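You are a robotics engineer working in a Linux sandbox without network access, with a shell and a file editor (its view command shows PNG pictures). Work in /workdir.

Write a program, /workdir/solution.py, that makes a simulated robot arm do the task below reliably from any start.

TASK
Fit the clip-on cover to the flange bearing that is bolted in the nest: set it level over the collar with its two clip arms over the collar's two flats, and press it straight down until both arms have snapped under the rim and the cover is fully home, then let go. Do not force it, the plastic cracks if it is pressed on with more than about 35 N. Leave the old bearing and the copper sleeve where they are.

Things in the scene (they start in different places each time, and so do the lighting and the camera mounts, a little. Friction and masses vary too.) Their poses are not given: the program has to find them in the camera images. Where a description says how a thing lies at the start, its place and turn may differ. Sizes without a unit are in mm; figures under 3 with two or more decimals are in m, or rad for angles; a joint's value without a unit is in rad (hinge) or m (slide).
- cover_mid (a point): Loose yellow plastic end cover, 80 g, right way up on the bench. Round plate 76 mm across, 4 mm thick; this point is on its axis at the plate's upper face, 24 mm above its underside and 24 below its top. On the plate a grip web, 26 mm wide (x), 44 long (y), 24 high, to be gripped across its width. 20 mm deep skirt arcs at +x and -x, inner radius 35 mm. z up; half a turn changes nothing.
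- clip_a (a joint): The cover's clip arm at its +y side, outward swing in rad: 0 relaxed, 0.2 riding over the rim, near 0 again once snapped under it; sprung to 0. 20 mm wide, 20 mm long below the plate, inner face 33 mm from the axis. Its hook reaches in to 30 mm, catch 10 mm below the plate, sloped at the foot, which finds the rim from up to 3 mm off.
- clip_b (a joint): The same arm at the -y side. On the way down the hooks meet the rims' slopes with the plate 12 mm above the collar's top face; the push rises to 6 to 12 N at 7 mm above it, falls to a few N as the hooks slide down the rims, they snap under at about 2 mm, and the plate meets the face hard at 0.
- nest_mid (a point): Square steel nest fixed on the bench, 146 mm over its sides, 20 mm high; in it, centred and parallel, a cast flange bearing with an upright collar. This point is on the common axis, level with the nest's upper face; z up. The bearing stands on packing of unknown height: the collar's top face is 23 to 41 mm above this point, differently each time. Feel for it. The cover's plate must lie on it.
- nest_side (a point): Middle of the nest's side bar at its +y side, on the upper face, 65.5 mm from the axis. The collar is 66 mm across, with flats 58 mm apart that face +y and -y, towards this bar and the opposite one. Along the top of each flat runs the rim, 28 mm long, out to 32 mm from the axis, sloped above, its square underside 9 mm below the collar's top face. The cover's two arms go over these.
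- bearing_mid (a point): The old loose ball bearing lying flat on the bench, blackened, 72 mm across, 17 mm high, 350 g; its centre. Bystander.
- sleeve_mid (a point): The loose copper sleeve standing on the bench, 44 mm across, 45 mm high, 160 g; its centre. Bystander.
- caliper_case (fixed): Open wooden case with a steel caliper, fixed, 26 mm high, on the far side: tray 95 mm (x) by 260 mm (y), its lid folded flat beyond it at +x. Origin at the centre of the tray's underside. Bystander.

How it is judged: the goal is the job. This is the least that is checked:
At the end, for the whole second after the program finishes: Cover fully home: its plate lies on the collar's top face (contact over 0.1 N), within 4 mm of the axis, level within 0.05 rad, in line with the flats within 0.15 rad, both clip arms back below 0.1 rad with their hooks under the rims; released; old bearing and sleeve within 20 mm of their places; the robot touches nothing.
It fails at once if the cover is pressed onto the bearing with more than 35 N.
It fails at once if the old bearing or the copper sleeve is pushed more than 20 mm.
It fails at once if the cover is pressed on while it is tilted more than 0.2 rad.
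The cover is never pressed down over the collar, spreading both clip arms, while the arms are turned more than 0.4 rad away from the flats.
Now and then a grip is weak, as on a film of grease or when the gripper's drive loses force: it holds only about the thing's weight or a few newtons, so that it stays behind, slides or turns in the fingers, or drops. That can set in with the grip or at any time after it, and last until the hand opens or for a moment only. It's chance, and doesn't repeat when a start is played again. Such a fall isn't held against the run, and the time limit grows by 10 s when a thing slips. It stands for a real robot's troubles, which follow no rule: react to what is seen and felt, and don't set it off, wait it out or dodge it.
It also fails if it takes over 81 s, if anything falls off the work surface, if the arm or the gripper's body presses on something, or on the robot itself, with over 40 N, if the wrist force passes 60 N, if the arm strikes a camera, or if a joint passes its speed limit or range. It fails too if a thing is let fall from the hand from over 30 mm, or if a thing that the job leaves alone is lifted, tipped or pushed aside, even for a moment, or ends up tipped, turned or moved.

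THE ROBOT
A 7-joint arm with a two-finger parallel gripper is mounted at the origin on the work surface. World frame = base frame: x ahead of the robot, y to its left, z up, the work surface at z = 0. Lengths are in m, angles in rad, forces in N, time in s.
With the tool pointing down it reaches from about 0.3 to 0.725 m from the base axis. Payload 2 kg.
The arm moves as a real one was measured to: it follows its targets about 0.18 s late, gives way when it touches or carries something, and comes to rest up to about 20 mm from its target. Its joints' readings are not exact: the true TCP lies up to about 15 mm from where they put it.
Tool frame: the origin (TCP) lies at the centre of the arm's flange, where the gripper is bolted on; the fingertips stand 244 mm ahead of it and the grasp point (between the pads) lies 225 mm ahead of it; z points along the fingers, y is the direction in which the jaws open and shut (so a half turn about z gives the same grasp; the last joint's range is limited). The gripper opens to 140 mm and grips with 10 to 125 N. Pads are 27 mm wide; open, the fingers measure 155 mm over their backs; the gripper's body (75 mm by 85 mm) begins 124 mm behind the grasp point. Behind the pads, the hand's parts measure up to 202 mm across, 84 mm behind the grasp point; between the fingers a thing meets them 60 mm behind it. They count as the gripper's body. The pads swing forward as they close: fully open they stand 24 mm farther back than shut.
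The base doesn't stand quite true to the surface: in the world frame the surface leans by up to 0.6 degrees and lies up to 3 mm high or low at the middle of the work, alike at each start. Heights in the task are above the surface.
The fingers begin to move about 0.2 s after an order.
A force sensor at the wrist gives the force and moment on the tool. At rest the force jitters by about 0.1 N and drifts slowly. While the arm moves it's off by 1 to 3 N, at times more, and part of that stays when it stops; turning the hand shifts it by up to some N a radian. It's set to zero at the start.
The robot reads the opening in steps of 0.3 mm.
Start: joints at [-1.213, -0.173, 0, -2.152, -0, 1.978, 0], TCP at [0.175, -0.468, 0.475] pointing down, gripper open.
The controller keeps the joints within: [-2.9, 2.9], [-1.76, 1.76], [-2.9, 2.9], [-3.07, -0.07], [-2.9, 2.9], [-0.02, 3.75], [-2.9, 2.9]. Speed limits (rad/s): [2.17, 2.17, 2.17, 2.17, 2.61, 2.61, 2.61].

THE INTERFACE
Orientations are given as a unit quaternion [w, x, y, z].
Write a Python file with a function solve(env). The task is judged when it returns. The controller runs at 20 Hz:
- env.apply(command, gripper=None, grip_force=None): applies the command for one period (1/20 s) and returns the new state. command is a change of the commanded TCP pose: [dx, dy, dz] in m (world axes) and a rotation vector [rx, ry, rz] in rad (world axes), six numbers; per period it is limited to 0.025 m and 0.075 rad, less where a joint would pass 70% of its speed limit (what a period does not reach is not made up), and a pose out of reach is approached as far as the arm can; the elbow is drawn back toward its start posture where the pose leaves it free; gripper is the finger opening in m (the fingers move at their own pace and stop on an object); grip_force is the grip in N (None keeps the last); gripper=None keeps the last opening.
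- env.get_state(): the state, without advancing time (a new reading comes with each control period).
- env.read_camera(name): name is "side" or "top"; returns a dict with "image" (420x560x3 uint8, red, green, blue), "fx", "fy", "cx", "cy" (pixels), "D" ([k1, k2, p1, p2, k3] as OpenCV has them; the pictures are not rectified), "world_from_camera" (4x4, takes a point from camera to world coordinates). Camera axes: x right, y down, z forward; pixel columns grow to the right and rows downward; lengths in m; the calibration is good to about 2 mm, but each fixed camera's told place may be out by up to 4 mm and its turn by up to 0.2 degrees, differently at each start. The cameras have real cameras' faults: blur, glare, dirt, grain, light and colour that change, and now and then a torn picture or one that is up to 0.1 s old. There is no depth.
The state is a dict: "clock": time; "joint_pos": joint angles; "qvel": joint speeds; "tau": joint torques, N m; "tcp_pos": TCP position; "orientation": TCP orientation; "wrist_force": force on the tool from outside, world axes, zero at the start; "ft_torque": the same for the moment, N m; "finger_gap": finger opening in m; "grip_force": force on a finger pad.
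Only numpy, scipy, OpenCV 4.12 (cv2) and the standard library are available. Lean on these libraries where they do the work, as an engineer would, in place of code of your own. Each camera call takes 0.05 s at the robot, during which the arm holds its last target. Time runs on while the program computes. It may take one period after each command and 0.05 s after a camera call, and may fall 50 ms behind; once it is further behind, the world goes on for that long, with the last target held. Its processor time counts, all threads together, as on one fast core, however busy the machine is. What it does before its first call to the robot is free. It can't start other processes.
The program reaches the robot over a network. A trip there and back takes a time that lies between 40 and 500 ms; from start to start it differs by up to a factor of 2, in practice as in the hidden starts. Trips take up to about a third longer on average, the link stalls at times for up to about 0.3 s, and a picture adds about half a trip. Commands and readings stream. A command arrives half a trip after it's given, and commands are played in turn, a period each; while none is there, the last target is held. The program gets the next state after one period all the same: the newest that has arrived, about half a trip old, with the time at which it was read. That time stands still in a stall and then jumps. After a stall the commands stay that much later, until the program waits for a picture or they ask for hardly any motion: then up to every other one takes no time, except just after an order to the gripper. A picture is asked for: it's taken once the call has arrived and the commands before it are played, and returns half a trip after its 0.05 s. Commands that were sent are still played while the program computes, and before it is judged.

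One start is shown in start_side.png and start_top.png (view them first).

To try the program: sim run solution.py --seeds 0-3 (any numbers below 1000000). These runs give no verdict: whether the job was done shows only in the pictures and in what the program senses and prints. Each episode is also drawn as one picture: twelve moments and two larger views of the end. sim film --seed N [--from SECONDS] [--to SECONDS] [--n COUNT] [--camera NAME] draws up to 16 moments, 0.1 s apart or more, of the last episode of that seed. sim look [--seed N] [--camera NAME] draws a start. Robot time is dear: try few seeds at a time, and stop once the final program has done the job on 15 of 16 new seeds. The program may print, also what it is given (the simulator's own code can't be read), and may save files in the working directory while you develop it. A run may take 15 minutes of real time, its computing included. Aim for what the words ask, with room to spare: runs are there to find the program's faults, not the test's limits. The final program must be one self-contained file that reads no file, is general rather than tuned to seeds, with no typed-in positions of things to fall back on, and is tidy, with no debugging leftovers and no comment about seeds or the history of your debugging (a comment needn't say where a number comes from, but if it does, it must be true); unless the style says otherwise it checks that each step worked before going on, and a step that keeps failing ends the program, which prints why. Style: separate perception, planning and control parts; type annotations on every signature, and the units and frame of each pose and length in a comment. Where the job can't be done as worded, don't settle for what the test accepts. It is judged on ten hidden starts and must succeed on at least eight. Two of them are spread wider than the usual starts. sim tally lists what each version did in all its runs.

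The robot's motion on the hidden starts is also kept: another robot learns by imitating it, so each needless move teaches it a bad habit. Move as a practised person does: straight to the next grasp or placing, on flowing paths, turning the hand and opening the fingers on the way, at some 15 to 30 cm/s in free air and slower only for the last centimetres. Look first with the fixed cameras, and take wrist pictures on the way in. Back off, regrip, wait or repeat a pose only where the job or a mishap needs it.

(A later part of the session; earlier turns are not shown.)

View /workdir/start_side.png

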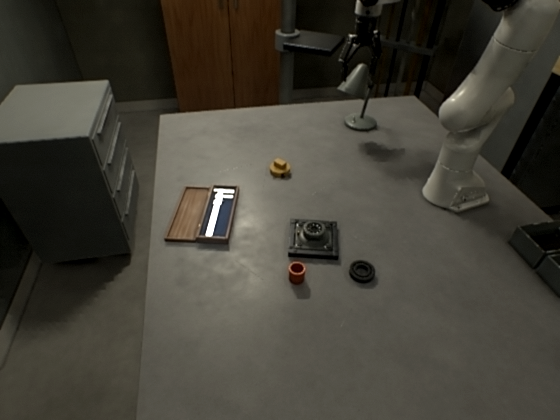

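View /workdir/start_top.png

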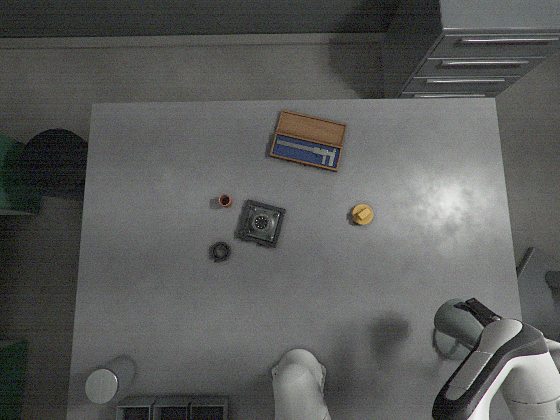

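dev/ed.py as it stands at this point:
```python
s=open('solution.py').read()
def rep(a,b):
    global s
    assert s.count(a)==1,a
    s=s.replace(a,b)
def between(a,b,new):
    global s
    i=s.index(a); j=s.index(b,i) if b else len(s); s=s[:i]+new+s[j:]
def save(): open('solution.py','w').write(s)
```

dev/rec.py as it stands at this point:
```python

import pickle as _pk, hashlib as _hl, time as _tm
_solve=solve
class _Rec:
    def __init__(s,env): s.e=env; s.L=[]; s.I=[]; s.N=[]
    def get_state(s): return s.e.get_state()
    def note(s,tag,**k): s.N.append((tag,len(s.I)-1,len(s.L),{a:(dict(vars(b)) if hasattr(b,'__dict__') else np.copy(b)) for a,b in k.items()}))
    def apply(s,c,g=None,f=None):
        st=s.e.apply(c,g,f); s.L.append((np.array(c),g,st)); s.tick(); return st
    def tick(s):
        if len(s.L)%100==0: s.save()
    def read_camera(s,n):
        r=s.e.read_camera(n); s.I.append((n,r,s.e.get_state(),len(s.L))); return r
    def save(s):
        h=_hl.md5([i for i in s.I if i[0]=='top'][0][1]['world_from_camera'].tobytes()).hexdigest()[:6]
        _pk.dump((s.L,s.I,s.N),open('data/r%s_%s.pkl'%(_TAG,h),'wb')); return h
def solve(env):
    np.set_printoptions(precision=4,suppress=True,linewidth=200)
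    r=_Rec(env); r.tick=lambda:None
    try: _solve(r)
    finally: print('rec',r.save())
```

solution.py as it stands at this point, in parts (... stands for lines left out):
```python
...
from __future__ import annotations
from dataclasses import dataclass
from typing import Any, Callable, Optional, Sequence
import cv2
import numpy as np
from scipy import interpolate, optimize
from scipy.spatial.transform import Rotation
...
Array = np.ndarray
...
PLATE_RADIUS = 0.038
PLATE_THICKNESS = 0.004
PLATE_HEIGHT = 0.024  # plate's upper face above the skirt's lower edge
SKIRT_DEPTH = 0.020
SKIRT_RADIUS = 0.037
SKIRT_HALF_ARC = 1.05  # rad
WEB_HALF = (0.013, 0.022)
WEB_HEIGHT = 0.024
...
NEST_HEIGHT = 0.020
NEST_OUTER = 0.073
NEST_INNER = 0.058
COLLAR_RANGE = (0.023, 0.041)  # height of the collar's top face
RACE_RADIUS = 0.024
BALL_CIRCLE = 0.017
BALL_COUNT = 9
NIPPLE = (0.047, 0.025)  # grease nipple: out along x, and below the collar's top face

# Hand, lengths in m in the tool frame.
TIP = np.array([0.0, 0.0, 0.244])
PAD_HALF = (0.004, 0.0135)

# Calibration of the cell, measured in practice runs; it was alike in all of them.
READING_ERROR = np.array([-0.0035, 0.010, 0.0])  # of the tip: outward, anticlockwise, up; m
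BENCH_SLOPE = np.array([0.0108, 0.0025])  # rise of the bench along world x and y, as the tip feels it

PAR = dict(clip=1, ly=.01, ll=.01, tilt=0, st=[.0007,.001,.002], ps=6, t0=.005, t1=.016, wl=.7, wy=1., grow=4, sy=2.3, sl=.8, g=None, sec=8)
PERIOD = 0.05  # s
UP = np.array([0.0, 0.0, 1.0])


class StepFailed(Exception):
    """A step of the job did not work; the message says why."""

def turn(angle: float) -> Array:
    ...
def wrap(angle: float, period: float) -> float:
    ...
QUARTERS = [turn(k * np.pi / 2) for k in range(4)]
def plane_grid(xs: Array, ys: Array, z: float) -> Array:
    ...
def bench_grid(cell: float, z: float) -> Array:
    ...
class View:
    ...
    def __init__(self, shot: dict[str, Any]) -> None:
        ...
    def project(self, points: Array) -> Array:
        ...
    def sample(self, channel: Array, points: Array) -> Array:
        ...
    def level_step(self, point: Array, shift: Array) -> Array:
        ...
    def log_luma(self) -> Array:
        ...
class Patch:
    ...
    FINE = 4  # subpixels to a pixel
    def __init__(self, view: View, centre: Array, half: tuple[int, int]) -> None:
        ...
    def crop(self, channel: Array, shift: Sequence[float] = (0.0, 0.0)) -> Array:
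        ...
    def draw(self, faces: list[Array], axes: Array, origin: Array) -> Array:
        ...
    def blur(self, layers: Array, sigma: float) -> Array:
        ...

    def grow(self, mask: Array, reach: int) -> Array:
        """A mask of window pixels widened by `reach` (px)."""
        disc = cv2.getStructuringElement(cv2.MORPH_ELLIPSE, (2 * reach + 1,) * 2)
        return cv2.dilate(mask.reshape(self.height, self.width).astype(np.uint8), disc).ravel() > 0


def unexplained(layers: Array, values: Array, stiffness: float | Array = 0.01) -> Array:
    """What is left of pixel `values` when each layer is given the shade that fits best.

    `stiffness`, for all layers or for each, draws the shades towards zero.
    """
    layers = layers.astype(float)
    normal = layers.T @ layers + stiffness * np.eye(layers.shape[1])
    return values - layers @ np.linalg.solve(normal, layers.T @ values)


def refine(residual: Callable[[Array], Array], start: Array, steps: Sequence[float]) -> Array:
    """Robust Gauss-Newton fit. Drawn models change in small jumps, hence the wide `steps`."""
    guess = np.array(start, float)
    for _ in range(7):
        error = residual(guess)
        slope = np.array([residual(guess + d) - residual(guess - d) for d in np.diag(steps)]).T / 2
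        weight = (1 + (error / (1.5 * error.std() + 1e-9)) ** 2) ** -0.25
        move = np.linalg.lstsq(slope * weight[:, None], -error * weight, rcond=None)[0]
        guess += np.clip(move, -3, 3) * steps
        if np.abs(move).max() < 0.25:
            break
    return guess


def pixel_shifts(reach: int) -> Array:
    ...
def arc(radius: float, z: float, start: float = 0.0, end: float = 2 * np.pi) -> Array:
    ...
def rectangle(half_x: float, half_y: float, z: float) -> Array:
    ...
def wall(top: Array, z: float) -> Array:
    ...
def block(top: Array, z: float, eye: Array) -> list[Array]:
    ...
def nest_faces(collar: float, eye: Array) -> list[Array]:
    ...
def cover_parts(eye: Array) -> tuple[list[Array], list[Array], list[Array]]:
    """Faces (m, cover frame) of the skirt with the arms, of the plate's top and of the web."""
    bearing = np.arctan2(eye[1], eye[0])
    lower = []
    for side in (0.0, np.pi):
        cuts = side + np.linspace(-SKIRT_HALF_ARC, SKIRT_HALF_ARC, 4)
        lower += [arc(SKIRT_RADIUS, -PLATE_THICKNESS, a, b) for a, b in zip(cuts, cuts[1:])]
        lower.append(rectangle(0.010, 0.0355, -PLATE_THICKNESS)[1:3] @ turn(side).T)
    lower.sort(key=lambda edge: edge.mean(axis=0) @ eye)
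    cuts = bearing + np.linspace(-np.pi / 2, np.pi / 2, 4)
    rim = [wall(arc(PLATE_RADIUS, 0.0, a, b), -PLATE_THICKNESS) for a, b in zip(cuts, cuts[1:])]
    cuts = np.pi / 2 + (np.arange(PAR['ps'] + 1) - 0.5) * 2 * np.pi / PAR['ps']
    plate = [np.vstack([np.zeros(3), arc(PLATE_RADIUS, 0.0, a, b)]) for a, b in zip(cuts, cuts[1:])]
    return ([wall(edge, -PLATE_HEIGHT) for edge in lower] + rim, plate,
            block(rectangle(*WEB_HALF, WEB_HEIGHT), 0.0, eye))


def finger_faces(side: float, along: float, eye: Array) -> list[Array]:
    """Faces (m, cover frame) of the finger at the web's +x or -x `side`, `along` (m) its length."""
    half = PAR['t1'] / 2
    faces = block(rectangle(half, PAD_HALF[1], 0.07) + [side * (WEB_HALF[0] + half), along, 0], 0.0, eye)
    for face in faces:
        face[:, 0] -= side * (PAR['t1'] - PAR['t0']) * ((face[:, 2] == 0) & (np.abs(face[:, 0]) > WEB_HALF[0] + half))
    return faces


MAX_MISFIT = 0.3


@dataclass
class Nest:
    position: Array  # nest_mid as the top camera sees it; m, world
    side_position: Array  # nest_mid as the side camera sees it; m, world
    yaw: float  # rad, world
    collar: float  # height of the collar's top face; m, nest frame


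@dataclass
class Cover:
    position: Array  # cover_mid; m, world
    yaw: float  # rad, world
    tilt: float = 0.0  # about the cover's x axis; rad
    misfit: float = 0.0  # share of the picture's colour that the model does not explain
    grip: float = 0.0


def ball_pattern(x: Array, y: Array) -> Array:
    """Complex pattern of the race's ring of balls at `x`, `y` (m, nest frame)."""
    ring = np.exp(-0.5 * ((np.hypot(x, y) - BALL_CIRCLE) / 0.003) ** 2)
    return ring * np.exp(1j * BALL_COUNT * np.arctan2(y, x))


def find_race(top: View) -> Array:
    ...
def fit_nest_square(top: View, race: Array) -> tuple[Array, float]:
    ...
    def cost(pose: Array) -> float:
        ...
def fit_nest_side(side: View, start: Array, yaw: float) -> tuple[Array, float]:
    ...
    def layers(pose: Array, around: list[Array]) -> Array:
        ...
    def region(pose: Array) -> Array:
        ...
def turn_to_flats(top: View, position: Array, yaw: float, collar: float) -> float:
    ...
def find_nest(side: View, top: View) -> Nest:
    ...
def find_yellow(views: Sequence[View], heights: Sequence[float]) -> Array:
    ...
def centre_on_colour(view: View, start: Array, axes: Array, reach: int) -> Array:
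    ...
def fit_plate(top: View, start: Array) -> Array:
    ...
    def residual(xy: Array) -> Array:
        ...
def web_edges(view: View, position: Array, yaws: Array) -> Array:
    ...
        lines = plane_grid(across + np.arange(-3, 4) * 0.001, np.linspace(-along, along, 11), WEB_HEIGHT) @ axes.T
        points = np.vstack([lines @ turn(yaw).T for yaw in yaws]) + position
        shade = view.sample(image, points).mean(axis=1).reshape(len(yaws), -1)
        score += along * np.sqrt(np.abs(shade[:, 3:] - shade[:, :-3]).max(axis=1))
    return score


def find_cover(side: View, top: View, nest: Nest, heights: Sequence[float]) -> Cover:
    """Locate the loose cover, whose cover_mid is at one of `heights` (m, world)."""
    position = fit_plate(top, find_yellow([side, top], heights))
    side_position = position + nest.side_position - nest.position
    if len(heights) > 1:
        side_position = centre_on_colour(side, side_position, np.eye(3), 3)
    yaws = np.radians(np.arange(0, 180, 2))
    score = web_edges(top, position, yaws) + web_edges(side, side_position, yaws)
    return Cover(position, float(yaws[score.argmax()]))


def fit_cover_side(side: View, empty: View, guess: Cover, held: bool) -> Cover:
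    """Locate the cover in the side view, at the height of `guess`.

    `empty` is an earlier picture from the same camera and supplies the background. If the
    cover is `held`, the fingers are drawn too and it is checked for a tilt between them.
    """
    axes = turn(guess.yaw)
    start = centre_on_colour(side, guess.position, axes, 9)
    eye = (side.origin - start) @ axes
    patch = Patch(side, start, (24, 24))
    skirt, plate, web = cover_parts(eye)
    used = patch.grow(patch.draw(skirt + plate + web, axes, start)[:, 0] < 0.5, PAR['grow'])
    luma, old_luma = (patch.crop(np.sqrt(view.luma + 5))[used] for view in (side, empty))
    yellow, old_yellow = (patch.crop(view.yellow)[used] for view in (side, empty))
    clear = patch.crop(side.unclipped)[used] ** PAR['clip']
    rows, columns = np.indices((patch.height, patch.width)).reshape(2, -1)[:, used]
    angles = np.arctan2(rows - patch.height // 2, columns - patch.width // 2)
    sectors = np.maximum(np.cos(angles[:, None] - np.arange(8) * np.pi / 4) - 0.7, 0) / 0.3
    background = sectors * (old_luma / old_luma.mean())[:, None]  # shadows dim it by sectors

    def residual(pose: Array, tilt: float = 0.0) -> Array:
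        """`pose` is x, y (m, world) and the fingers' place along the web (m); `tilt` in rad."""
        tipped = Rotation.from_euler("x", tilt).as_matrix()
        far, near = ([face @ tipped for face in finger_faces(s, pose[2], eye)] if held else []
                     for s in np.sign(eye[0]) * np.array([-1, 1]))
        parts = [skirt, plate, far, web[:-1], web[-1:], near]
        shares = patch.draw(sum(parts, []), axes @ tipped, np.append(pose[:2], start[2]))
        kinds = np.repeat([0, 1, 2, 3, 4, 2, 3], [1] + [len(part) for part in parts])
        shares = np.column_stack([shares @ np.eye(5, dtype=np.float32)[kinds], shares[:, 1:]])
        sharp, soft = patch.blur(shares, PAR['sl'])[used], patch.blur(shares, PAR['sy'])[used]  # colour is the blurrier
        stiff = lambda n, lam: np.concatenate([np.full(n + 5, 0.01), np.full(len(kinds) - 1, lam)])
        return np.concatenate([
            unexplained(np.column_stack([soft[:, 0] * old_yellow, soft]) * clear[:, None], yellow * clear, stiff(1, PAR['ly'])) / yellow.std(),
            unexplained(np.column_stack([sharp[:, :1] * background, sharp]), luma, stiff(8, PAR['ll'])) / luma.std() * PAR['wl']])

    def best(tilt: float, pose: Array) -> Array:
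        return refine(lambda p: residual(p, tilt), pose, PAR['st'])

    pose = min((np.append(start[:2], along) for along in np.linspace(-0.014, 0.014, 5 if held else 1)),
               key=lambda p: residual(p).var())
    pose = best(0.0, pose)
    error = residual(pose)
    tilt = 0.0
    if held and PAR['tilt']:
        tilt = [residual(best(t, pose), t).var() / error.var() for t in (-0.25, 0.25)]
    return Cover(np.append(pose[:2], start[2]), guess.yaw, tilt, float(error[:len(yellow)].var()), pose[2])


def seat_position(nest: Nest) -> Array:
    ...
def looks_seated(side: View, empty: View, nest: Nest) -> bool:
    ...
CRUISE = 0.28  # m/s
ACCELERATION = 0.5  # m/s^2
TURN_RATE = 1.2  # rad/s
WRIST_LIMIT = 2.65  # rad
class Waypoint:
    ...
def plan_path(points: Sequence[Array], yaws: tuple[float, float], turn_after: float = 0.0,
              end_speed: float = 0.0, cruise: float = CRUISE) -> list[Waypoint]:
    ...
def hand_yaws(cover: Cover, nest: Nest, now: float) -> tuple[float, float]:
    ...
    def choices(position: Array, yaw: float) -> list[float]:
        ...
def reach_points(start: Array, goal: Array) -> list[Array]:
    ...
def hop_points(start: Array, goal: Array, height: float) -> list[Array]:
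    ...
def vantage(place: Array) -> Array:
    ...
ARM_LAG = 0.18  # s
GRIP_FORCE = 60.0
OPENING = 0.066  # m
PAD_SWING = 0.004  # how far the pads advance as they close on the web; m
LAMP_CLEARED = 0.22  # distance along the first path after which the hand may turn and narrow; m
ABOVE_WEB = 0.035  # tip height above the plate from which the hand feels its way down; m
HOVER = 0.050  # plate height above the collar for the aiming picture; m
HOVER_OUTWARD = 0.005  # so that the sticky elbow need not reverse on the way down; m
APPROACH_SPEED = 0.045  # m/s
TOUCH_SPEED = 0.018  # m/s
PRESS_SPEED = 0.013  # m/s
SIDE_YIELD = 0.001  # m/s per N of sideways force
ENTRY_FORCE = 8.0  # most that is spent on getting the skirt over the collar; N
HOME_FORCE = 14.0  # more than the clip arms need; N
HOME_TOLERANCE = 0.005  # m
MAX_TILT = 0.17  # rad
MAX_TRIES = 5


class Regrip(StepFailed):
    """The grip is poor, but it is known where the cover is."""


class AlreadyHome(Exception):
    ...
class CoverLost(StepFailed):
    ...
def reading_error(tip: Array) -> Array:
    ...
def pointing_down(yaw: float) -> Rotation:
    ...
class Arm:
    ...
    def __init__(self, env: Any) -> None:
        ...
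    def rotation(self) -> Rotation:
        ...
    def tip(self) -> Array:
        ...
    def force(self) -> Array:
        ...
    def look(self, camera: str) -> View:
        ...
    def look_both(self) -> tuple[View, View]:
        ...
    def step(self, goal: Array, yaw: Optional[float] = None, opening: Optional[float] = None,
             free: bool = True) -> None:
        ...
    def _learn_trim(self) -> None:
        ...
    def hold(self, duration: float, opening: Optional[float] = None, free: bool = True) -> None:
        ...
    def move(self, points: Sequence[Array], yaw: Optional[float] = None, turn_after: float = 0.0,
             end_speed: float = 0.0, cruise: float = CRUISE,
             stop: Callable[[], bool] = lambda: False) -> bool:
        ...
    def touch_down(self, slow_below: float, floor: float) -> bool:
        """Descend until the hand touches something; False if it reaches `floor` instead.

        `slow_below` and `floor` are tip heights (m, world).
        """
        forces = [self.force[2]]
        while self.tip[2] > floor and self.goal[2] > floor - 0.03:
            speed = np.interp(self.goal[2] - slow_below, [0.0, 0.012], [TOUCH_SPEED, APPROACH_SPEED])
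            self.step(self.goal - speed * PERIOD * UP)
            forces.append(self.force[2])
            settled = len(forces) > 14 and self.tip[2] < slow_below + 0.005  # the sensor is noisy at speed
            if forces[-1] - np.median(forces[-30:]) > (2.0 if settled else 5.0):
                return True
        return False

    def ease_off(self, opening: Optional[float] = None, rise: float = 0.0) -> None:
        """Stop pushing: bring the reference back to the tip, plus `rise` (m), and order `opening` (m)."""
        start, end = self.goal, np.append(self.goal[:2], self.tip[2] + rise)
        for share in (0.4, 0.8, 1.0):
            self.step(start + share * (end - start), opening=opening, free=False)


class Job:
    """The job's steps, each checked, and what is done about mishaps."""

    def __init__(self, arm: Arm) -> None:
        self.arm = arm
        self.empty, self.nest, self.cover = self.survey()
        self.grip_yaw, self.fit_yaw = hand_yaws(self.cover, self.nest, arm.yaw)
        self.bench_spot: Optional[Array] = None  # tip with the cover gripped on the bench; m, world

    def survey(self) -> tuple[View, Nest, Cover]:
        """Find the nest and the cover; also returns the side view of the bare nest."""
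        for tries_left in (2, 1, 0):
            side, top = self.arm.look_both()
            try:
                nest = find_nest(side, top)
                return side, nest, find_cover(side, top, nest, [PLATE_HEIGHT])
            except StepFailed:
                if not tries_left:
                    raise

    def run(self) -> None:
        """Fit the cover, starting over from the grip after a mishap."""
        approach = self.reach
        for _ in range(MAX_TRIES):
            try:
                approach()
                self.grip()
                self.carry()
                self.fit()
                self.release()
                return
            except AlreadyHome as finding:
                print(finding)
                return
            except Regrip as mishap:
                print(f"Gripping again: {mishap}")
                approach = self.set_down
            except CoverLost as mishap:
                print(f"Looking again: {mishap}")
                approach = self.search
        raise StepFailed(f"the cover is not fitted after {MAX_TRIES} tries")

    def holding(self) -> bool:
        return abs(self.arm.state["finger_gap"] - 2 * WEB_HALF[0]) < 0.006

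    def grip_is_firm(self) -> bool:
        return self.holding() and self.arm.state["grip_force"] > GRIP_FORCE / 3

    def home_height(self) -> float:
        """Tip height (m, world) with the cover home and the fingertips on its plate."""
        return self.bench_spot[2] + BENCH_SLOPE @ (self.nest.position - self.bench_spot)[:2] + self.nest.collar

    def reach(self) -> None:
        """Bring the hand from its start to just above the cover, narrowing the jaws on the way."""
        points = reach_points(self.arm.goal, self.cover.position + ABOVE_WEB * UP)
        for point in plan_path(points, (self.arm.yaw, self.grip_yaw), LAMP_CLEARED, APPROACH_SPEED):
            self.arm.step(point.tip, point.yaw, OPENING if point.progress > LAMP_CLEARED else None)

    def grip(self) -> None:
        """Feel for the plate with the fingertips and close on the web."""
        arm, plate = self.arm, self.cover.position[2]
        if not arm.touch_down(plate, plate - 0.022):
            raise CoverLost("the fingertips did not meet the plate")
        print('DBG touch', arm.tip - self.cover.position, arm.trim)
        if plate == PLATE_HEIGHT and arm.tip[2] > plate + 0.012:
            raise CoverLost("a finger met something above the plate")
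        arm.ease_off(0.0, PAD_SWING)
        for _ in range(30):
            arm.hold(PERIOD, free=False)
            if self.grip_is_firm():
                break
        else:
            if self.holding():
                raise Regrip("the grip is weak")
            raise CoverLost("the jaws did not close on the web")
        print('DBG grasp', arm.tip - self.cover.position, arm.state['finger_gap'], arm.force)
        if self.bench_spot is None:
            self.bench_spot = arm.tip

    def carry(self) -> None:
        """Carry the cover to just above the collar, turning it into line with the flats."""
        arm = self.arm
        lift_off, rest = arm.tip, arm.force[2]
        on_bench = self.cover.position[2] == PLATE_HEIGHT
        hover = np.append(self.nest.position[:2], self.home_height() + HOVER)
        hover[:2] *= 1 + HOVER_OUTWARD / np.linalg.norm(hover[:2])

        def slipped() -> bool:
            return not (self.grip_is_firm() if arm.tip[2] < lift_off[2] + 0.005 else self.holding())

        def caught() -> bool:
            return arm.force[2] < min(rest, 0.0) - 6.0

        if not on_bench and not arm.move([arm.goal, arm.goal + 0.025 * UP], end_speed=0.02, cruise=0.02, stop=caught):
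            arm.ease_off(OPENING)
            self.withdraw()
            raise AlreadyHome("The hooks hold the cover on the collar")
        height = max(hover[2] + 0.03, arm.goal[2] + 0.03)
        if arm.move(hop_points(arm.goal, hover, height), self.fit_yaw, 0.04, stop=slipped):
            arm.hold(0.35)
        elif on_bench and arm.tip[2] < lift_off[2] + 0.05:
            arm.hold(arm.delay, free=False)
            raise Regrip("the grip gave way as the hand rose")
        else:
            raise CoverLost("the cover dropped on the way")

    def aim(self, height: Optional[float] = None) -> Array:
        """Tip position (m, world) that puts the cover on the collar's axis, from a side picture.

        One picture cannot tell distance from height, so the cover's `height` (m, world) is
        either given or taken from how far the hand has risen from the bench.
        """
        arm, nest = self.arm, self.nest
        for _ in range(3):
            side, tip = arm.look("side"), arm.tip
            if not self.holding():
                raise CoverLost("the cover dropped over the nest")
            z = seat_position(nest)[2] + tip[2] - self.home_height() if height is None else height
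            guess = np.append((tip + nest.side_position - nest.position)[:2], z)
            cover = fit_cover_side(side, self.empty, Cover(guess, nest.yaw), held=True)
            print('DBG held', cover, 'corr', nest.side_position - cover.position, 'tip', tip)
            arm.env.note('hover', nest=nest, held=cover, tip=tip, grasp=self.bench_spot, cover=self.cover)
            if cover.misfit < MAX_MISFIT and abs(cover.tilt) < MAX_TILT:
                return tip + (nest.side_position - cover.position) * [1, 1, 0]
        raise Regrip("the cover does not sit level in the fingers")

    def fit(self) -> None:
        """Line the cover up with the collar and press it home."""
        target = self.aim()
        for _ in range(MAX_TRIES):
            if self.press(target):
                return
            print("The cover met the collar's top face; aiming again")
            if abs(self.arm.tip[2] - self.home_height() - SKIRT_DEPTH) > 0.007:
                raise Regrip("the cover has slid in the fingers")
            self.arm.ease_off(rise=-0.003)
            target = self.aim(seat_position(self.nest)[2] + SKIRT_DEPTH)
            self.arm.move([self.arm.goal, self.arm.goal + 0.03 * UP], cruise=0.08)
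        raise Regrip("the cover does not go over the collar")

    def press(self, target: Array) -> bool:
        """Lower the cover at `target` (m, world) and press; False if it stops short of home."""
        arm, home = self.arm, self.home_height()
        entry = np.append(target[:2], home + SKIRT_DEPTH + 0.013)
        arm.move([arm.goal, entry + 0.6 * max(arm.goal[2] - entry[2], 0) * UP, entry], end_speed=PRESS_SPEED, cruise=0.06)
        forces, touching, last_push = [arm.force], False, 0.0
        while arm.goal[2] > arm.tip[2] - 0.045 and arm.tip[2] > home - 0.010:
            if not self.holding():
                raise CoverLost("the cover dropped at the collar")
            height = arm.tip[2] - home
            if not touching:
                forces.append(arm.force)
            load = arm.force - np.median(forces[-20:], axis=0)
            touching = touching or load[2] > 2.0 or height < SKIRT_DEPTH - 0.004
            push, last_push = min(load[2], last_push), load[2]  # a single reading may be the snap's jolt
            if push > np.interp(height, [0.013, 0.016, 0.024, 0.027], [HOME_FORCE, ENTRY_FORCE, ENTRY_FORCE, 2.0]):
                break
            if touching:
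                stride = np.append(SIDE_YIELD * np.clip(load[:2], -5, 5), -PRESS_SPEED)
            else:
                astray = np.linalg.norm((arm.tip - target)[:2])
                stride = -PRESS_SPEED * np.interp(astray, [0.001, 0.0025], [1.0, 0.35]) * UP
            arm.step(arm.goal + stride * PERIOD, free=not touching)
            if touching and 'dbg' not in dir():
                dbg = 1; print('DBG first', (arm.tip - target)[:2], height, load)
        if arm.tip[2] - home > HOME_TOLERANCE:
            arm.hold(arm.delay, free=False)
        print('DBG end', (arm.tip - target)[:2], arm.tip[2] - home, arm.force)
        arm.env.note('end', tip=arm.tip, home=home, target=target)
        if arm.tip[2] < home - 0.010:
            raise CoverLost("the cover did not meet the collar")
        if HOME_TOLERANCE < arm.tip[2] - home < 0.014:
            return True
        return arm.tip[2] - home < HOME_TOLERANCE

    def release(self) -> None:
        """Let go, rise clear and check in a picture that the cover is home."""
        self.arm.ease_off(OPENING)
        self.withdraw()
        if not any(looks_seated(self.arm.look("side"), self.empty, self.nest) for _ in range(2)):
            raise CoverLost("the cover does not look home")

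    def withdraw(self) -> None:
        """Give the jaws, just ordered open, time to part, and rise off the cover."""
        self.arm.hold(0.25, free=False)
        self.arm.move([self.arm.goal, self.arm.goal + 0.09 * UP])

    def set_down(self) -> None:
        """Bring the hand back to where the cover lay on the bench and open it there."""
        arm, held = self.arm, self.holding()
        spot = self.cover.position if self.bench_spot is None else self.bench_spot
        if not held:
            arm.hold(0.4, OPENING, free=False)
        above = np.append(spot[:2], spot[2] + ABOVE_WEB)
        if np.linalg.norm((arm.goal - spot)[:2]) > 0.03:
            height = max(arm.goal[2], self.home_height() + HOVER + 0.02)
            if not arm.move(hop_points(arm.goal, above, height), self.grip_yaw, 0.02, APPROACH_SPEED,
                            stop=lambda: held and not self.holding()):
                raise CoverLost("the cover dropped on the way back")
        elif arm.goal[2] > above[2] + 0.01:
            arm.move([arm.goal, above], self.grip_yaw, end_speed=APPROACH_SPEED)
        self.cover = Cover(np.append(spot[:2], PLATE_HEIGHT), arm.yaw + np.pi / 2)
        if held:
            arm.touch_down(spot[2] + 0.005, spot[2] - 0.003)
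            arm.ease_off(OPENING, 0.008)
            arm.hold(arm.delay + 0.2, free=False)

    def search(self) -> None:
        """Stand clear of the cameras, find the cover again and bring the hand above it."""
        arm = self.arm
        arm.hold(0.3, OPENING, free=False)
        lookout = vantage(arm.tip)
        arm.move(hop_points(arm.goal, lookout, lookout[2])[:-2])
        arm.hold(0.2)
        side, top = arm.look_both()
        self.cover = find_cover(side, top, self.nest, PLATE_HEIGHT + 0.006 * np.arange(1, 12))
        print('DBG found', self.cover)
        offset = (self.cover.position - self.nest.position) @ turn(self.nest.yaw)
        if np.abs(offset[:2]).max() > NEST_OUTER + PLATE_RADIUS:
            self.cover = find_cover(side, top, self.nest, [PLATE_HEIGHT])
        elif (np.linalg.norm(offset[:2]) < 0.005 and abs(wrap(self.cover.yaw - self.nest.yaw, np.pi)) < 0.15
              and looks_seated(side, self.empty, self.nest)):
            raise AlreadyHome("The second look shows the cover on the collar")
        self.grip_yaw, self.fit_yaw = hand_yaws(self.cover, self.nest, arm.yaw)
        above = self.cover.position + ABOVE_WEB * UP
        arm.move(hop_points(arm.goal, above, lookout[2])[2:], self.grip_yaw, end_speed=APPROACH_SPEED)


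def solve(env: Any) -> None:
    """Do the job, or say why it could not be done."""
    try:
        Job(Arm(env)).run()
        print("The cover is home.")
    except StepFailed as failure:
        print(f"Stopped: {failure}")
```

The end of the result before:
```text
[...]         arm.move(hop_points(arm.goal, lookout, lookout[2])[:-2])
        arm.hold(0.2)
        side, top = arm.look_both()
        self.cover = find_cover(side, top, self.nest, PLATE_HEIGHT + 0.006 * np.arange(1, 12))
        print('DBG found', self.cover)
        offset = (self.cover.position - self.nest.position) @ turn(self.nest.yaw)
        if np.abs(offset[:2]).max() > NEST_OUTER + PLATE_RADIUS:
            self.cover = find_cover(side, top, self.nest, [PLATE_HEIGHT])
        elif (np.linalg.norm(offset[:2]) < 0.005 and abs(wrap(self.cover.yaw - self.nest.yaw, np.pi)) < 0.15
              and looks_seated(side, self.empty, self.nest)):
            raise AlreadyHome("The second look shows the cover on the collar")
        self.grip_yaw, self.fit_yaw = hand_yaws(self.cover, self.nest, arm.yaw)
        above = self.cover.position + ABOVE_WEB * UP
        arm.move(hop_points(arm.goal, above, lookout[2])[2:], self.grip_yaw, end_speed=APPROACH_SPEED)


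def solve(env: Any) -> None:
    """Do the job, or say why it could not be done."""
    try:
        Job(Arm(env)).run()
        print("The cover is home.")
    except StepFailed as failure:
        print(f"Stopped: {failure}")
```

```bash
cd /workdir; python3 - <<'E'
import sys,re; sys.path.insert(0,'dev')
import ed
from ed import *
between("PAR = dict(","PERIOD = 0.05","")
rep("PAD_HALF = (0.004, 0.0135)\n","PAD_HALF_WIDTH = 0.0135\n")
rep('''    cuts = np.pi / 2 + (np.arange(PAR['ps'] + 1) - 0.5) * 2 * np.pi / PAR['ps']
''','''    cuts = np.linspace(0, 2 * np.pi, 9) + np.pi / 8  # sectors, since the fingers shade part of the plate
''')
between("def finger_faces","@dataclass\nclass Nest",'''def finger_faces(side: float, along: float, eye: Array) -> list[Array]:
    """Faces (m, cover frame) of the tapered finger at the web's +x or -x `side`, `along` (m) its length."""
    half, taper = 0.006, 0.007
    faces = block(rectangle(half, PAD_HALF_WIDTH, 0.07) + [side * (WEB_HALF[0] + half), along, 0], 0.0, eye)
    for face in faces:
        face[(face[:, 2] == 0) & (np.abs(face[:, 0]) > WEB_HALF[0] + half), 0] -= side * taper
    return faces


''')
between("@dataclass\nclass Cover","def ball_pattern",'''@dataclass
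class Cover:
    position: Array  # cover_mid; m, world
    yaw: float  # rad, world
    on_bench: bool = False
    tilted: bool = False  # between the fingers


''')
rep('''def refine(residual: Callable[[Array], Array], start: Array, steps: Sequence[float]) -> Array:''','''def refine(residual: Callable[[Array], Array], start: Array, steps: Sequence[float], rounds: int = 7) -> Array:''')
rep("    for _ in range(7):","    for _ in range(rounds):")
rep("return Cover(position, float(yaws[score.argmax()]))","return Cover(position, float(yaws[score.argmax()]), on_bench=len(heights) == 1)")
rep('''"""Locate the loose cover, whose cover_mid is at one of `heights` (m, world)."""
    position = fit_plate(top, find_yellow([side, top], heights))''','''"""Locate the loose cover: `on_bench`, or else at whatever height the two views agree on."""
    heights = PLATE_HEIGHT + 0.006 * np.arange(1 if on_bench else 12)
    position = fit_plate(top, find_yellow([side, top], heights))''')
rep("nest: Nest, heights: Sequence[float]) -> Cover:","nest: Nest, on_bench: bool) -> Cover:")
rep("    if len(heights) > 1:","    if not on_bench:")
rep("on_bench=len(heights) == 1)","on_bench)")
between("def fit_cover_side","# ------",'''def fit_cover_side(side: View, empty: View, guess: Cover, held: bool) -> Optional[Cover]:
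    """Locate the cover in the side view, at the height of `guess`; None if it is not there.

    `empty` is an earlier picture from the same camera and supplies the background. If the
    cover is `held`, the fingers are drawn too and it is checked for a tilt between them.
    """
    axes = turn(guess.yaw)
    start = centre_on_colour(side, guess.position, axes, 9)
    eye = (side.origin - start) @ axes
    patch = Patch(side, start, (24, 24))
    skirt, plate, web = cover_parts(eye)
    used = patch.grow(patch.draw(skirt + plate + web, axes, start)[:, 0] < 0.5, 4)
    luma, old_luma = (patch.crop(np.sqrt(view.luma + 5))[used] for view in (side, empty))
    yellow, old_yellow = (patch.crop(view.yellow)[used] for view in (side, empty))
    clear = patch.crop(side.unclipped)[used]
    rows, columns = np.indices((patch.height, patch.width)).reshape(2, -1)[:, used]
    angles = np.arctan2(rows - patch.height // 2, columns - patch.width // 2)
    sectors = np.maximum(np.cos(angles[:, None] - np.arange(8) * np.pi / 4) - 0.7, 0) / 0.3
    background = sectors * (old_luma / old_luma.mean())[:, None]  # shadows dim it by sectors

    def residual(pose: Array, tilt: float = 0.0) -> Array:
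        """`pose` is x, y (m, world) and the fingers' place along the web (m); `tilt` is in rad."""
        tipped = Rotation.from_euler("x", tilt).as_matrix()
        far, near = ([face @ tipped for face in finger_faces(s, pose[2], eye)] if held else []
                     for s in np.sign(eye[0]) * np.array([-1, 1]))
        parts = [skirt, plate, far, web[:-1], web[-1:], near]
        shares = patch.draw(sum(parts, []), axes @ tipped, np.append(pose[:2], start[2]))
        # Faces of a kind share a shade, from which each may differ a little.
        kinds = np.repeat([0, 1, 2, 3, 4, 2, 3], [1] + [len(part) for part in parts])
        layers = np.column_stack([shares[:, 1:], shares @ np.eye(5, dtype=np.float32)[kinds]])
        faces = len(kinds) - 1
        sharp, soft = patch.blur(layers, 0.8)[used], patch.blur(layers, 2.3)[used]  # colour is the blurrier
        colour = np.column_stack([soft, soft[:, faces] * old_yellow]) * clear[:, None]
        light = np.column_stack([sharp, sharp[:, faces, None] * background])
        return np.concatenate([unexplained(colour, yellow * clear, faces) / (yellow.std() + 1e-3),
                               unexplained(light, luma, faces) / (2 * luma.std() + 1e-3)])

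    steps = [0.001, 0.0015, 0.003]
    pose = min((np.append(start[:2], along) for along in np.linspace(-0.014, 0.014, 5 if held else 1)),
               key=lambda p: residual(p).var())
    pose = refine(residual, pose, steps)
    error = residual(pose)
    if error[:len(yellow)].var() > 0.35:
        return None

    def fits_better(tilt: float) -> bool:
        """Whether a cover at `tilt` (rad) explains the picture better than a level one."""
        return residual(refine(lambda p: residual(p, tilt), pose, steps, rounds=2), tilt).var() < 0.97 * error.var()

    return Cover(np.append(pose[:2], start[2]), guess.yaw, tilted=held and (fits_better(-0.25) or fits_better(0.25)))


def seat_position(nest: Nest) -> Array:
    """cover_mid (m, world) of the fitted cover, as the side camera would see it."""
    return nest.side_position + (nest.collar + PLATE_THICKNESS) * UP


def looks_seated(side: View, empty: View, nest: Nest) -> bool:
    """Whether the side view shows the released cover home on the collar.

    Resting on its hooks it would appear some 13 mm farther from the camera.
    """
    seat = seat_position(nest)
    cover = fit_cover_side(side, empty, Cover(seat, nest.yaw), held=False)
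    return cover is not None and np.linalg.norm(cover.position - seat) < 0.007


''')
between("def unexplained","def refine",'''def unexplained(layers: Array, values: Array, restrained: int = 0) -> Array:
    """What is left of pixel `values` when each layer is given the shade that fits best.

    The shades of the first `restrained` layers are drawn towards zero.
    """
    layers = layers.astype(float)
    normal = layers.T @ layers + np.diag(np.where(np.arange(layers.shape[1]) < restrained, 3.0, 0.01))
    return values - layers @ np.linalg.solve(normal, layers.T @ values)


''')
rep("MAX_TILT = 0.17  # rad\n","")
rep("HOME_TOLERANCE = 0.005  # m\n","NUDGES = (0.0, 0.0025, -0.0025)  # added to the aim after each miss, along the side camera's uncertain depth; m\n")
rep('''        forces = [self.force[2]]
        while''','''        forces = [self.force[2]]
        while''')
between("class Job:",None,'''class Job:
    """The job's steps, each checked, and what is done about mishaps."""

    def __init__(self, arm: Arm) -> None:
        self.arm = arm
        self.empty, self.nest, self.cover = self.survey()
        self.grip_yaw, self.fit_yaw = hand_yaws(self.cover, self.nest, arm.yaw)  # rad, world
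        self.bench_spot = self.cover.position  # tip with the cover gripped on the bench; m, world
        self.levelled = False  # whether the cover has been set down for looking tilted

    def survey(self) -> tuple[View, Nest, Cover]:
        """The side view of the bare nest, and the nest and the cover as found in the pictures."""
        reason = ""
        for _ in range(3):
            side, top = self.arm.look_both()
            try:
                nest = find_nest(side, top)
                return side, nest, find_cover(side, top, nest, on_bench=True)
            except StepFailed as failure:
                reason = str(failure)
        raise StepFailed(reason)

    def run(self) -> None:
        """Fit the cover, starting over from the grip after a mishap."""
        approach = self.reach
        for _ in range(MAX_TRIES):
            try:
                approach()
                self.grip()
                self.carry()
                self.fit()
                self.release()
                return
            except AlreadyHome:
                return
            except Regrip as mishap:
                print(f"Gripping again: {mishap}")
                approach = self.set_down
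            except CoverLost as mishap:
                print(f"Looking again: {mishap}")
                approach = self.search
        raise StepFailed(f"the cover is not fitted after {MAX_TRIES} tries")

    def holding(self) -> bool:
        """Whether the web is between the pads."""
        return abs(self.arm.state["finger_gap"] - 2 * WEB_HALF[0]) < 0.006

    def grip_is_firm(self) -> bool:
        """Whether the pads also press on it."""
        return self.holding() and self.arm.state["grip_force"] > GRIP_FORCE / 3

    def home_height(self) -> float:
        """Tip height (m, world) with the cover home and the fingertips on its plate."""
        return self.bench_spot[2] + BENCH_SLOPE @ (self.nest.position - self.bench_spot)[:2] + self.nest.collar

    def reach(self) -> None:
        """Bring the hand from its start to just above the cover, narrowing the jaws on the way."""
        points = reach_points(self.arm.goal, self.cover.position + ABOVE_WEB * UP)
        for point in plan_path(points, (self.arm.yaw, self.grip_yaw), LAMP_CLEARED, APPROACH_SPEED):
            self.arm.step(point.tip, point.yaw, OPENING if point.progress > LAMP_CLEARED else None)

    def grip(self) -> None:
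        """Close on the web; on the bench, feel for the plate with the fingertips first."""
        arm, plate = self.arm, self.cover.position[2]  # m, world
        if not self.cover.on_bench:
            arm.touch_down(plate, plate + 0.006)
        elif not arm.touch_down(plate, plate - 0.022):
            raise CoverLost("the fingertips did not meet the plate")
        elif arm.tip[2] > plate + 0.012:
            raise CoverLost("a finger met something above the plate")
        arm.ease_off(0.0, PAD_SWING if self.cover.on_bench else -PAD_SWING)
        deadline = arm.state["clock"] + arm.delay + 0.8
        while not self.grip_is_firm() and arm.state["clock"] < deadline:
            arm.hold(PERIOD, free=False)
        if not self.holding():
            raise CoverLost("the jaws did not close on the web")
        if self.cover.on_bench:
            self.bench_spot = arm.tip
        if not self.grip_is_firm():
            raise (Regrip if self.cover.on_bench else CoverLost)("the grip is weak")

    def carry(self) -> None:
        """Carry the cover to just above the collar, turning it into line with the flats."""
        arm, start = self.arm, self.arm.tip[2]  # m, world
        hover = np.append(self.nest.position[:2], self.home_height() + HOVER)
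        hover[:2] *= 1 + HOVER_OUTWARD / np.linalg.norm(hover[:2])

        def slipped() -> bool:
            return not (self.grip_is_firm() if arm.tip[2] < start + 0.005 else self.holding())

        if not self.cover.on_bench:
            self.lift_gently()
        points = hop_points(arm.goal, hover, max(hover[2], arm.goal[2]) + 0.03)
        if arm.move(points, self.fit_yaw, turn_after=0.04, stop=slipped):
            arm.hold(0.35)  # the arm comes to rest for the picture
        elif self.cover.on_bench and arm.tip[2] < start + 0.05:
            arm.hold(arm.delay, free=False)
            raise Regrip("the grip gave way as the hand rose")
        else:
            raise CoverLost("the cover dropped on the way")

    def lift_gently(self) -> None:
        """Raise the cover off the bearing, unless its hooks turn out to hold it there."""
        arm = self.arm
        if not arm.move([arm.goal, arm.goal + 0.03 * UP], cruise=0.035, stop=lambda: arm.force[2] < -6.0):
            arm.ease_off()
            self.release()
            raise AlreadyHome

    def aim(self, home: float) -> Array:
        """Tip position (m, world) that puts the cover on the collar's axis, from a side picture.

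        One picture cannot tell distance from height, so the cover's height is taken from
        how far the tip is above `home` (m, world).
        """
        arm, nest = self.arm, self.nest
        for _ in range(3):
            side, tip = arm.look("side"), arm.tip
            if not self.holding():
                raise CoverLost("the cover dropped over the nest")
            guess = seat_position(nest) + tip - np.append(nest.position[:2], home)
            cover = fit_cover_side(side, self.empty, Cover(guess, nest.yaw), held=True)
            if cover is None:
                continue
            if cover.tilted and not self.levelled:  # the same look after a fresh grip is a trick of the light
                self.levelled = True
                raise Regrip("the cover has turned in the fingers")
            return tip + (nest.side_position - cover.position) * [1, 1, 0]
        raise Regrip("the cover cannot be made out between the fingers")

    def fit(self) -> None:
        """Line the cover up with the collar and press it home, aiming again if it lands on top."""
        arm, home = self.arm, self.home_height()
        depth = (self.empty.origin - self.nest.position) * [1, 1, 0]
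        if self.press(self.aim(home), home):
            return
        for nudge in NUDGES:
            home = arm.tip[2] - SKIRT_DEPTH
            arm.ease_off(rise=-0.002)
            if abs(home - self.home_height()) > 0.008:
                self.lift_gently()
                raise Regrip("the cover has slid in the fingers")
            print("Aiming again: the cover met the collar's top face")
            target = self.aim(home) + nudge * depth / np.linalg.norm(depth)
            self.lift_gently()
            if self.press(target, home):
                return
        self.lift_gently()
        raise Regrip("the cover does not go over the collar")

    def press(self, target: Array, home: float) -> bool:
        """Lower the tip at `target` towards height `home` (m, world) and press the cover on.

        The push allowed depends on the height: slight above the collar, moderate at its edge
        and full once the skirt is over it. Returns False if the skirt stays on top.
        """
        arm = self.arm
        entry = np.append(target[:2], home + SKIRT_DEPTH + 0.013)
        bend = entry + 0.6 * max(arm.goal[2] - entry[2], 0.0) * UP
        arm.move([arm.goal, bend, entry], end_speed=PRESS_SPEED, cruise=0.06)
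        free_forces, touching, last_push = [], False, 0.0
        while arm.goal[2] > arm.tip[2] - 0.045:
            height = arm.tip[2] - home
            if not self.holding():
                arm.ease_off()
                raise CoverLost("the cover dropped at the collar")
            if height < -0.010:
                self.lift_gently()
                raise Regrip("the cover did not meet the collar")
            if not touching:
                free_forces.append(arm.force)
            load = arm.force - np.median(free_forces[-20:], axis=0)
            touching = touching or load[2] > 2.0 or height < SKIRT_DEPTH - 0.004
            push, last_push = min(load[2], last_push), load[2]  # a single reading may be the snap's jolt
            if push > np.interp(height, [0.013, 0.016, 0.024, 0.027], [HOME_FORCE, ENTRY_FORCE, ENTRY_FORCE, 2.0]):
                break
            if touching:
                velocity = np.append(SIDE_YIELD * np.clip(load[:2], -5, 5), -PRESS_SPEED)
            else:
                astray = np.linalg.norm((arm.tip - target)[:2])
                velocity = -PRESS_SPEED * np.interp(astray, [0.001, 0.0025], [1.0, 0.35]) * UP
            arm.step(arm.goal + velocity * PERIOD, free=not touching)
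        if arm.tip[2] - home > 0.005:
            arm.hold(arm.delay, free=False)  # the commands still under way may yet take it in
        if arm.tip[2] - home < 0.013 and last_push < HOME_FORCE and arm.tip[2] - home > 0.005:
            return self.press_on(home)
        return arm.tip[2] - home < 0.013

    def release(self) -> None:
        """Let go, rise clear and check in a picture that the cover is home."""
        arm = self.arm
        arm.ease_off(OPENING)
        arm.hold(0.25, free=False)  # the jaws part
        arm.move([arm.goal, arm.goal + 0.09 * UP])
        if not any(looks_seated(arm.look("side"), self.empty, self.nest) for _ in range(2)):
            raise CoverLost("the cover does not look home")

    def set_down(self) -> None:
        """Bring the hand back to where the cover lay on the bench and open it there."""
        arm, spot, held = self.arm, self.bench_spot, self.holding()
        if not held:
            arm.hold(0.4, OPENING, free=False)
        above = spot + ABOVE_WEB * UP
        if np.linalg.norm((arm.goal - spot)[:2]) > 0.03:
            points = hop_points(arm.goal, above, max(arm.goal[2], self.home_height() + HOVER + 0.02))
            if not arm.move(points, self.grip_yaw, turn_after=0.02, end_speed=APPROACH_SPEED,
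                            stop=lambda: held and not self.holding()):
                raise CoverLost("the cover dropped on the way back")
        elif arm.goal[2] > above[2] + 0.01:
            arm.move([arm.goal, above], self.grip_yaw, end_speed=APPROACH_SPEED)
        self.cover = Cover(np.append(spot[:2], PLATE_HEIGHT), arm.yaw + np.pi / 2, on_bench=True)
        if held:
            arm.touch_down(spot[2] + 0.005, spot[2] - 0.003)
            arm.ease_off(OPENING, 0.008)
            arm.hold(arm.delay + 0.2, free=False)

    def search(self) -> None:
        """Stand clear of the cameras, find the cover again and bring the hand above it."""
        arm, nest = self.arm, self.nest
        arm.hold(0.3, OPENING, free=False)
        lookout = vantage(arm.tip)
        arm.move(hop_points(arm.goal, lookout, lookout[2])[:-2])
        side, top = arm.look_both()
        self.cover = find_cover(side, top, nest, on_bench=False)
        offset = (self.cover.position - nest.position) @ turn(nest.yaw)  # m, nest frame
        in_line = abs(wrap(self.cover.yaw - nest.yaw, np.pi)) < 0.15
        if np.linalg.norm(offset[:2]) < 0.006 and in_line and looks_seated(side, self.empty, nest):
            raise AlreadyHome
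        if np.abs(offset[:2]).max() > NEST_OUTER + SKIRT_RADIUS and self.cover.position[2] < PLATE_HEIGHT + 0.015:
            self.cover = find_cover(side, top, nest, on_bench=True)
        self.grip_yaw, self.fit_yaw = hand_yaws(self.cover, nest, arm.yaw)
        points = hop_points(arm.goal, self.cover.position + ABOVE_WEB * UP, lookout[2])[2:]
        arm.move(points, self.grip_yaw, end_speed=APPROACH_SPEED)


def solve(env: Any) -> None:
    """Do the job, or say why it could not be done."""
    try:
        Job(Arm(env)).run()
        print("The cover is home.")
    except StepFailed as failure:
        print(f"Stopped: {failure}")
''')
# press: resume inside the loop if the in-flight commands took the skirt in
rep('''            if push > np.interp(height, [0.013, 0.016, 0.024, 0.027], [HOME_FORCE, ENTRY_FORCE, ENTRY_FORCE, 2.0]):
                break
''','''            if push > np.interp(height, [0.013, 0.016, 0.024, 0.027], [HOME_FORCE, ENTRY_FORCE, ENTRY_FORCE, 2.0]):
                if height > 0.005:
                    arm.hold(arm.delay, free=False)  # the commands still under way may yet move it on
                if arm.tip[2] - home > height - 0.002:
                    break
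''')
between("        if arm.tip[2] - home > 0.005:\n            arm.hold","        return arm.tip[2] - home < 0.013","")
save()
E
cat > dev/rec.py <<'E'

import pickle as _pk, hashlib as _hl
_solve=solve
class _Rec:
    def __init__(s,env): s.e=env; s.L=[]; s.I=[]; s.N=[]; s.job=None; s.drop=0; s.done=False
    def get_state(s): return s.e.get_state()
    def note(s,tag,**k): s.N.append((tag,len(s.I)-1,len(s.L),{a:(dict(vars(b)) if hasattr(b,'__dict__') else np.copy(b)) for a,b in k.items()}))
    def apply(s,c,g=None,f=None):
        if _FAULT and not s.done and s.job and s.job.grip_is_firm() and eval(_FAULT,dict(j=s.job,a=s.job.arm,np=np,s=s)): s.done=True; s.drop=6; print('  INJECT drop at',s.job.arm.tip)
        if s.drop: s.drop-=1; g=.04 if s.drop else 0.
        st=s.e.apply(c,g,f); s.L.append((np.array(c),g,st)); return st
    def read_camera(s,n):
        r=s.e.read_camera(n); s.I.append((n,r,s.e.get_state(),len(s.L))); return r
    def save(s):
        h=_hl.md5([i for i in s.I if i[0]=='top'][0][1]['world_from_camera'].tobytes()).hexdigest()[:6]
        _pk.dump((s.L,s.I,s.N),open('data/r%s_%s.pkl'%(_TAG,h),'wb')); return h
_press,_grip,_fit=Job.press,Job.grip,fit_cover_side
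def _p(j,t,h):
    r=_press(j,t,h); print('  press',r,((j.arm.tip-t)[:2]*1e3).round(1),'h',round((j.arm.tip[2]-h)*1e3,1),'F',j.arm.force.round(1)); j.arm.env.note('end',tip=j.arm.tip,home=h,target=t); return r
def _g(j):
    j.arm.env.job=j; print('  grip',j.cover.position.round(3),round(j.cover.yaw,2),j.cover.on_bench,'nest',j.nest.position[:2].round(3),round(j.nest.yaw,2)); _grip(j)
def _f(side,empty,guess,held):
    c=_fit(side,empty,guess,held); j=_R.job
    if held and c: _R.note('hover',nest=j.nest,held=c,tip=j.arm.tip,grasp=j.bench_spot,cover=j.cover)
    print('  held' if held else '  seat',None if c is None else (((c.position-j.nest.side_position)[:2]*1e3).round(1),c.tilted)); return c
Job.press,Job.grip,fit_cover_side=_p,_g,_f
def solve(env):
    global _R
    np.set_printoptions(precision=4,suppress=True,linewidth=200)
    _R=_Rec(env)
    try: _solve(_R)
    finally: print('  rec',_R.save())
E
cat > dev/go.sh <<'E'
#!/bin/bash
cd /workdir; (cat solution.py; echo "_TAG='$1'; _FAULT='$3'"; cat dev/rec.py) > dev/run_$1.py; sim run dev/run_$1.py --seeds $2 | grep -v -e printed | sed 's/(forces smoothed.*limit)//'
E
grep -n "PAR\|DBG" solution.py; dev/go.sh d 18; dev/go.sh F1 22,23 "np.linalg.norm((a.tip-j.bench_spot)[:2])>.07"; dev/go.sh F2 24,25 "len(s.I)>2"
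```

```text
seed 18: ran (18.76 s, 0.38 s of it while the program computed)
  peaks : {'wrist_N': 18.02, 'joint_speed': 0.61}
      grip [0.477 0.306 0.024] 1.75 True nest [0.452 0.098] -0.5
      held (array([ 6.8, -3.1]), np.False_)
      press True [3.1 3.3] h -1.3 F [-3.3 -0.7 13.9]
      seat (array([ 5., 10.]), False)
      seat (array([2.4, 3.8]), False)
    The cover is home.
      rec 07c56b
seed 18 drawn, picture: /workdir/pics/film_48_18.png
1 run
seed 22: ran (27.18 s, 0.41 s of it while the program computed)
  peaks : {'wrist_N': 20.22, 'joint_speed': 0.37}
      grip [ 0.496 -0.291  0.024] 1.82 True nest [ 0.443 -0.001] 0.18
      INJECT drop at [ 0.4946 -0.2249  0.1257]
    Looking again: the cover dropped on the way
      grip [ 0.483 -0.105  0.024] 0.45 True nest [ 0.443 -0.001] 0.18
      held (array([2.8, 0.6]), np.False_)
      press True [0.4 0.2] h 0.3 F [-5.   0.5 14.3]
      seat (array([0.5, 0.3]), False)
    The cover is home.
      rec 169896
seed 23: ran (40.12 s, 0.41 s of it while the program computed)
  peaks : {'wrist_N': 21.9, 'joint_speed': 0.35}
      grip [ 0.571 -0.217  0.024] 1.61 True nest [ 0.529 -0.002] -0.46
      INJECT drop at [ 0.5696 -0.1443  0.1204]
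    Looking again: the cover dropped on the way
      grip [ 0.555 -0.012  0.042] 2.44 False nest [ 0.529 -0.002] -0.46
    Looking again: the jaws did not close on the web
      grip [ 0.557 -0.012  0.036] 2.55 False nest [ 0.529 -0.002] -0.46
    Looking again: the jaws did not close on the web
      grip [ 0.556 -0.016  0.042] 2.72 False nest [ 0.529 -0.002] -0.46
    Looking again: the jaws did not close on the web
      grip [ 0.556 -0.017  0.042] 2.72 False nest [ 0.529 -0.002] -0.46
    Looking again: the jaws did not close on the web
    Stopped: the cover is not fitted after 5 tries
      rec 79f735
seed 22 drawn, picture: /workdir/pics/film_50_22.png
seed 23 drawn, picture: /workdir/pics/film_50_23.png
2 run
seed 24: ran (27.9 s, 0.44 s of it while the program computed)
  peaks : {'wrist_N': 18.71, 'joint_speed': 0.6}
      grip [0.646 0.2   0.024] 2.16 True nest [ 0.462 -0.094] 0.0
      held (array([0. , 0.5]), np.False_)
      INJECT drop at [ 0.4627 -0.0946  0.106 ]
    Looking again: the cover dropped at the collar
      seat (array([ -6.6, -10.2]), False)
      grip [ 0.46  -0.094  0.066] 0.03 False nest [ 0.462 -0.094] 0.0
      held (array([ 1. , -0.1]), np.False_)
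      press True [0.  0.3] h -2.4 F [-4.1  1.1 13.8]
      seat (array([0.8, 3.4]), False)
    The cover is home.
      rec 490d19
seed 25: ran (24.71 s, 0.42 s of it while the program computed)
  peaks : {'wrist_N': 14.76, 'joint_speed': 0.48}
      grip [0.329 0.314 0.024] 2.09 True nest [ 0.576 -0.195] -0.15
      held (array([-2.1,  8.8]), np.False_)
      INJECT drop at [ 0.5747 -0.1928  0.1057]
    Looking again: the cover dropped at the collar
      grip [ 0.578 -0.195  0.036] 0.35 False nest [ 0.576 -0.195] -0.15
    Looking again: the jaws did not close on the web
      seat (array([-0.2,  0.2]), False)
    The cover is home.
      rec f1c842
seed 24 drawn, picture: /workdir/pics/film_52_24.png
seed 25 drawn, picture: /workdir/pics/film_52_25.png
2 run
```

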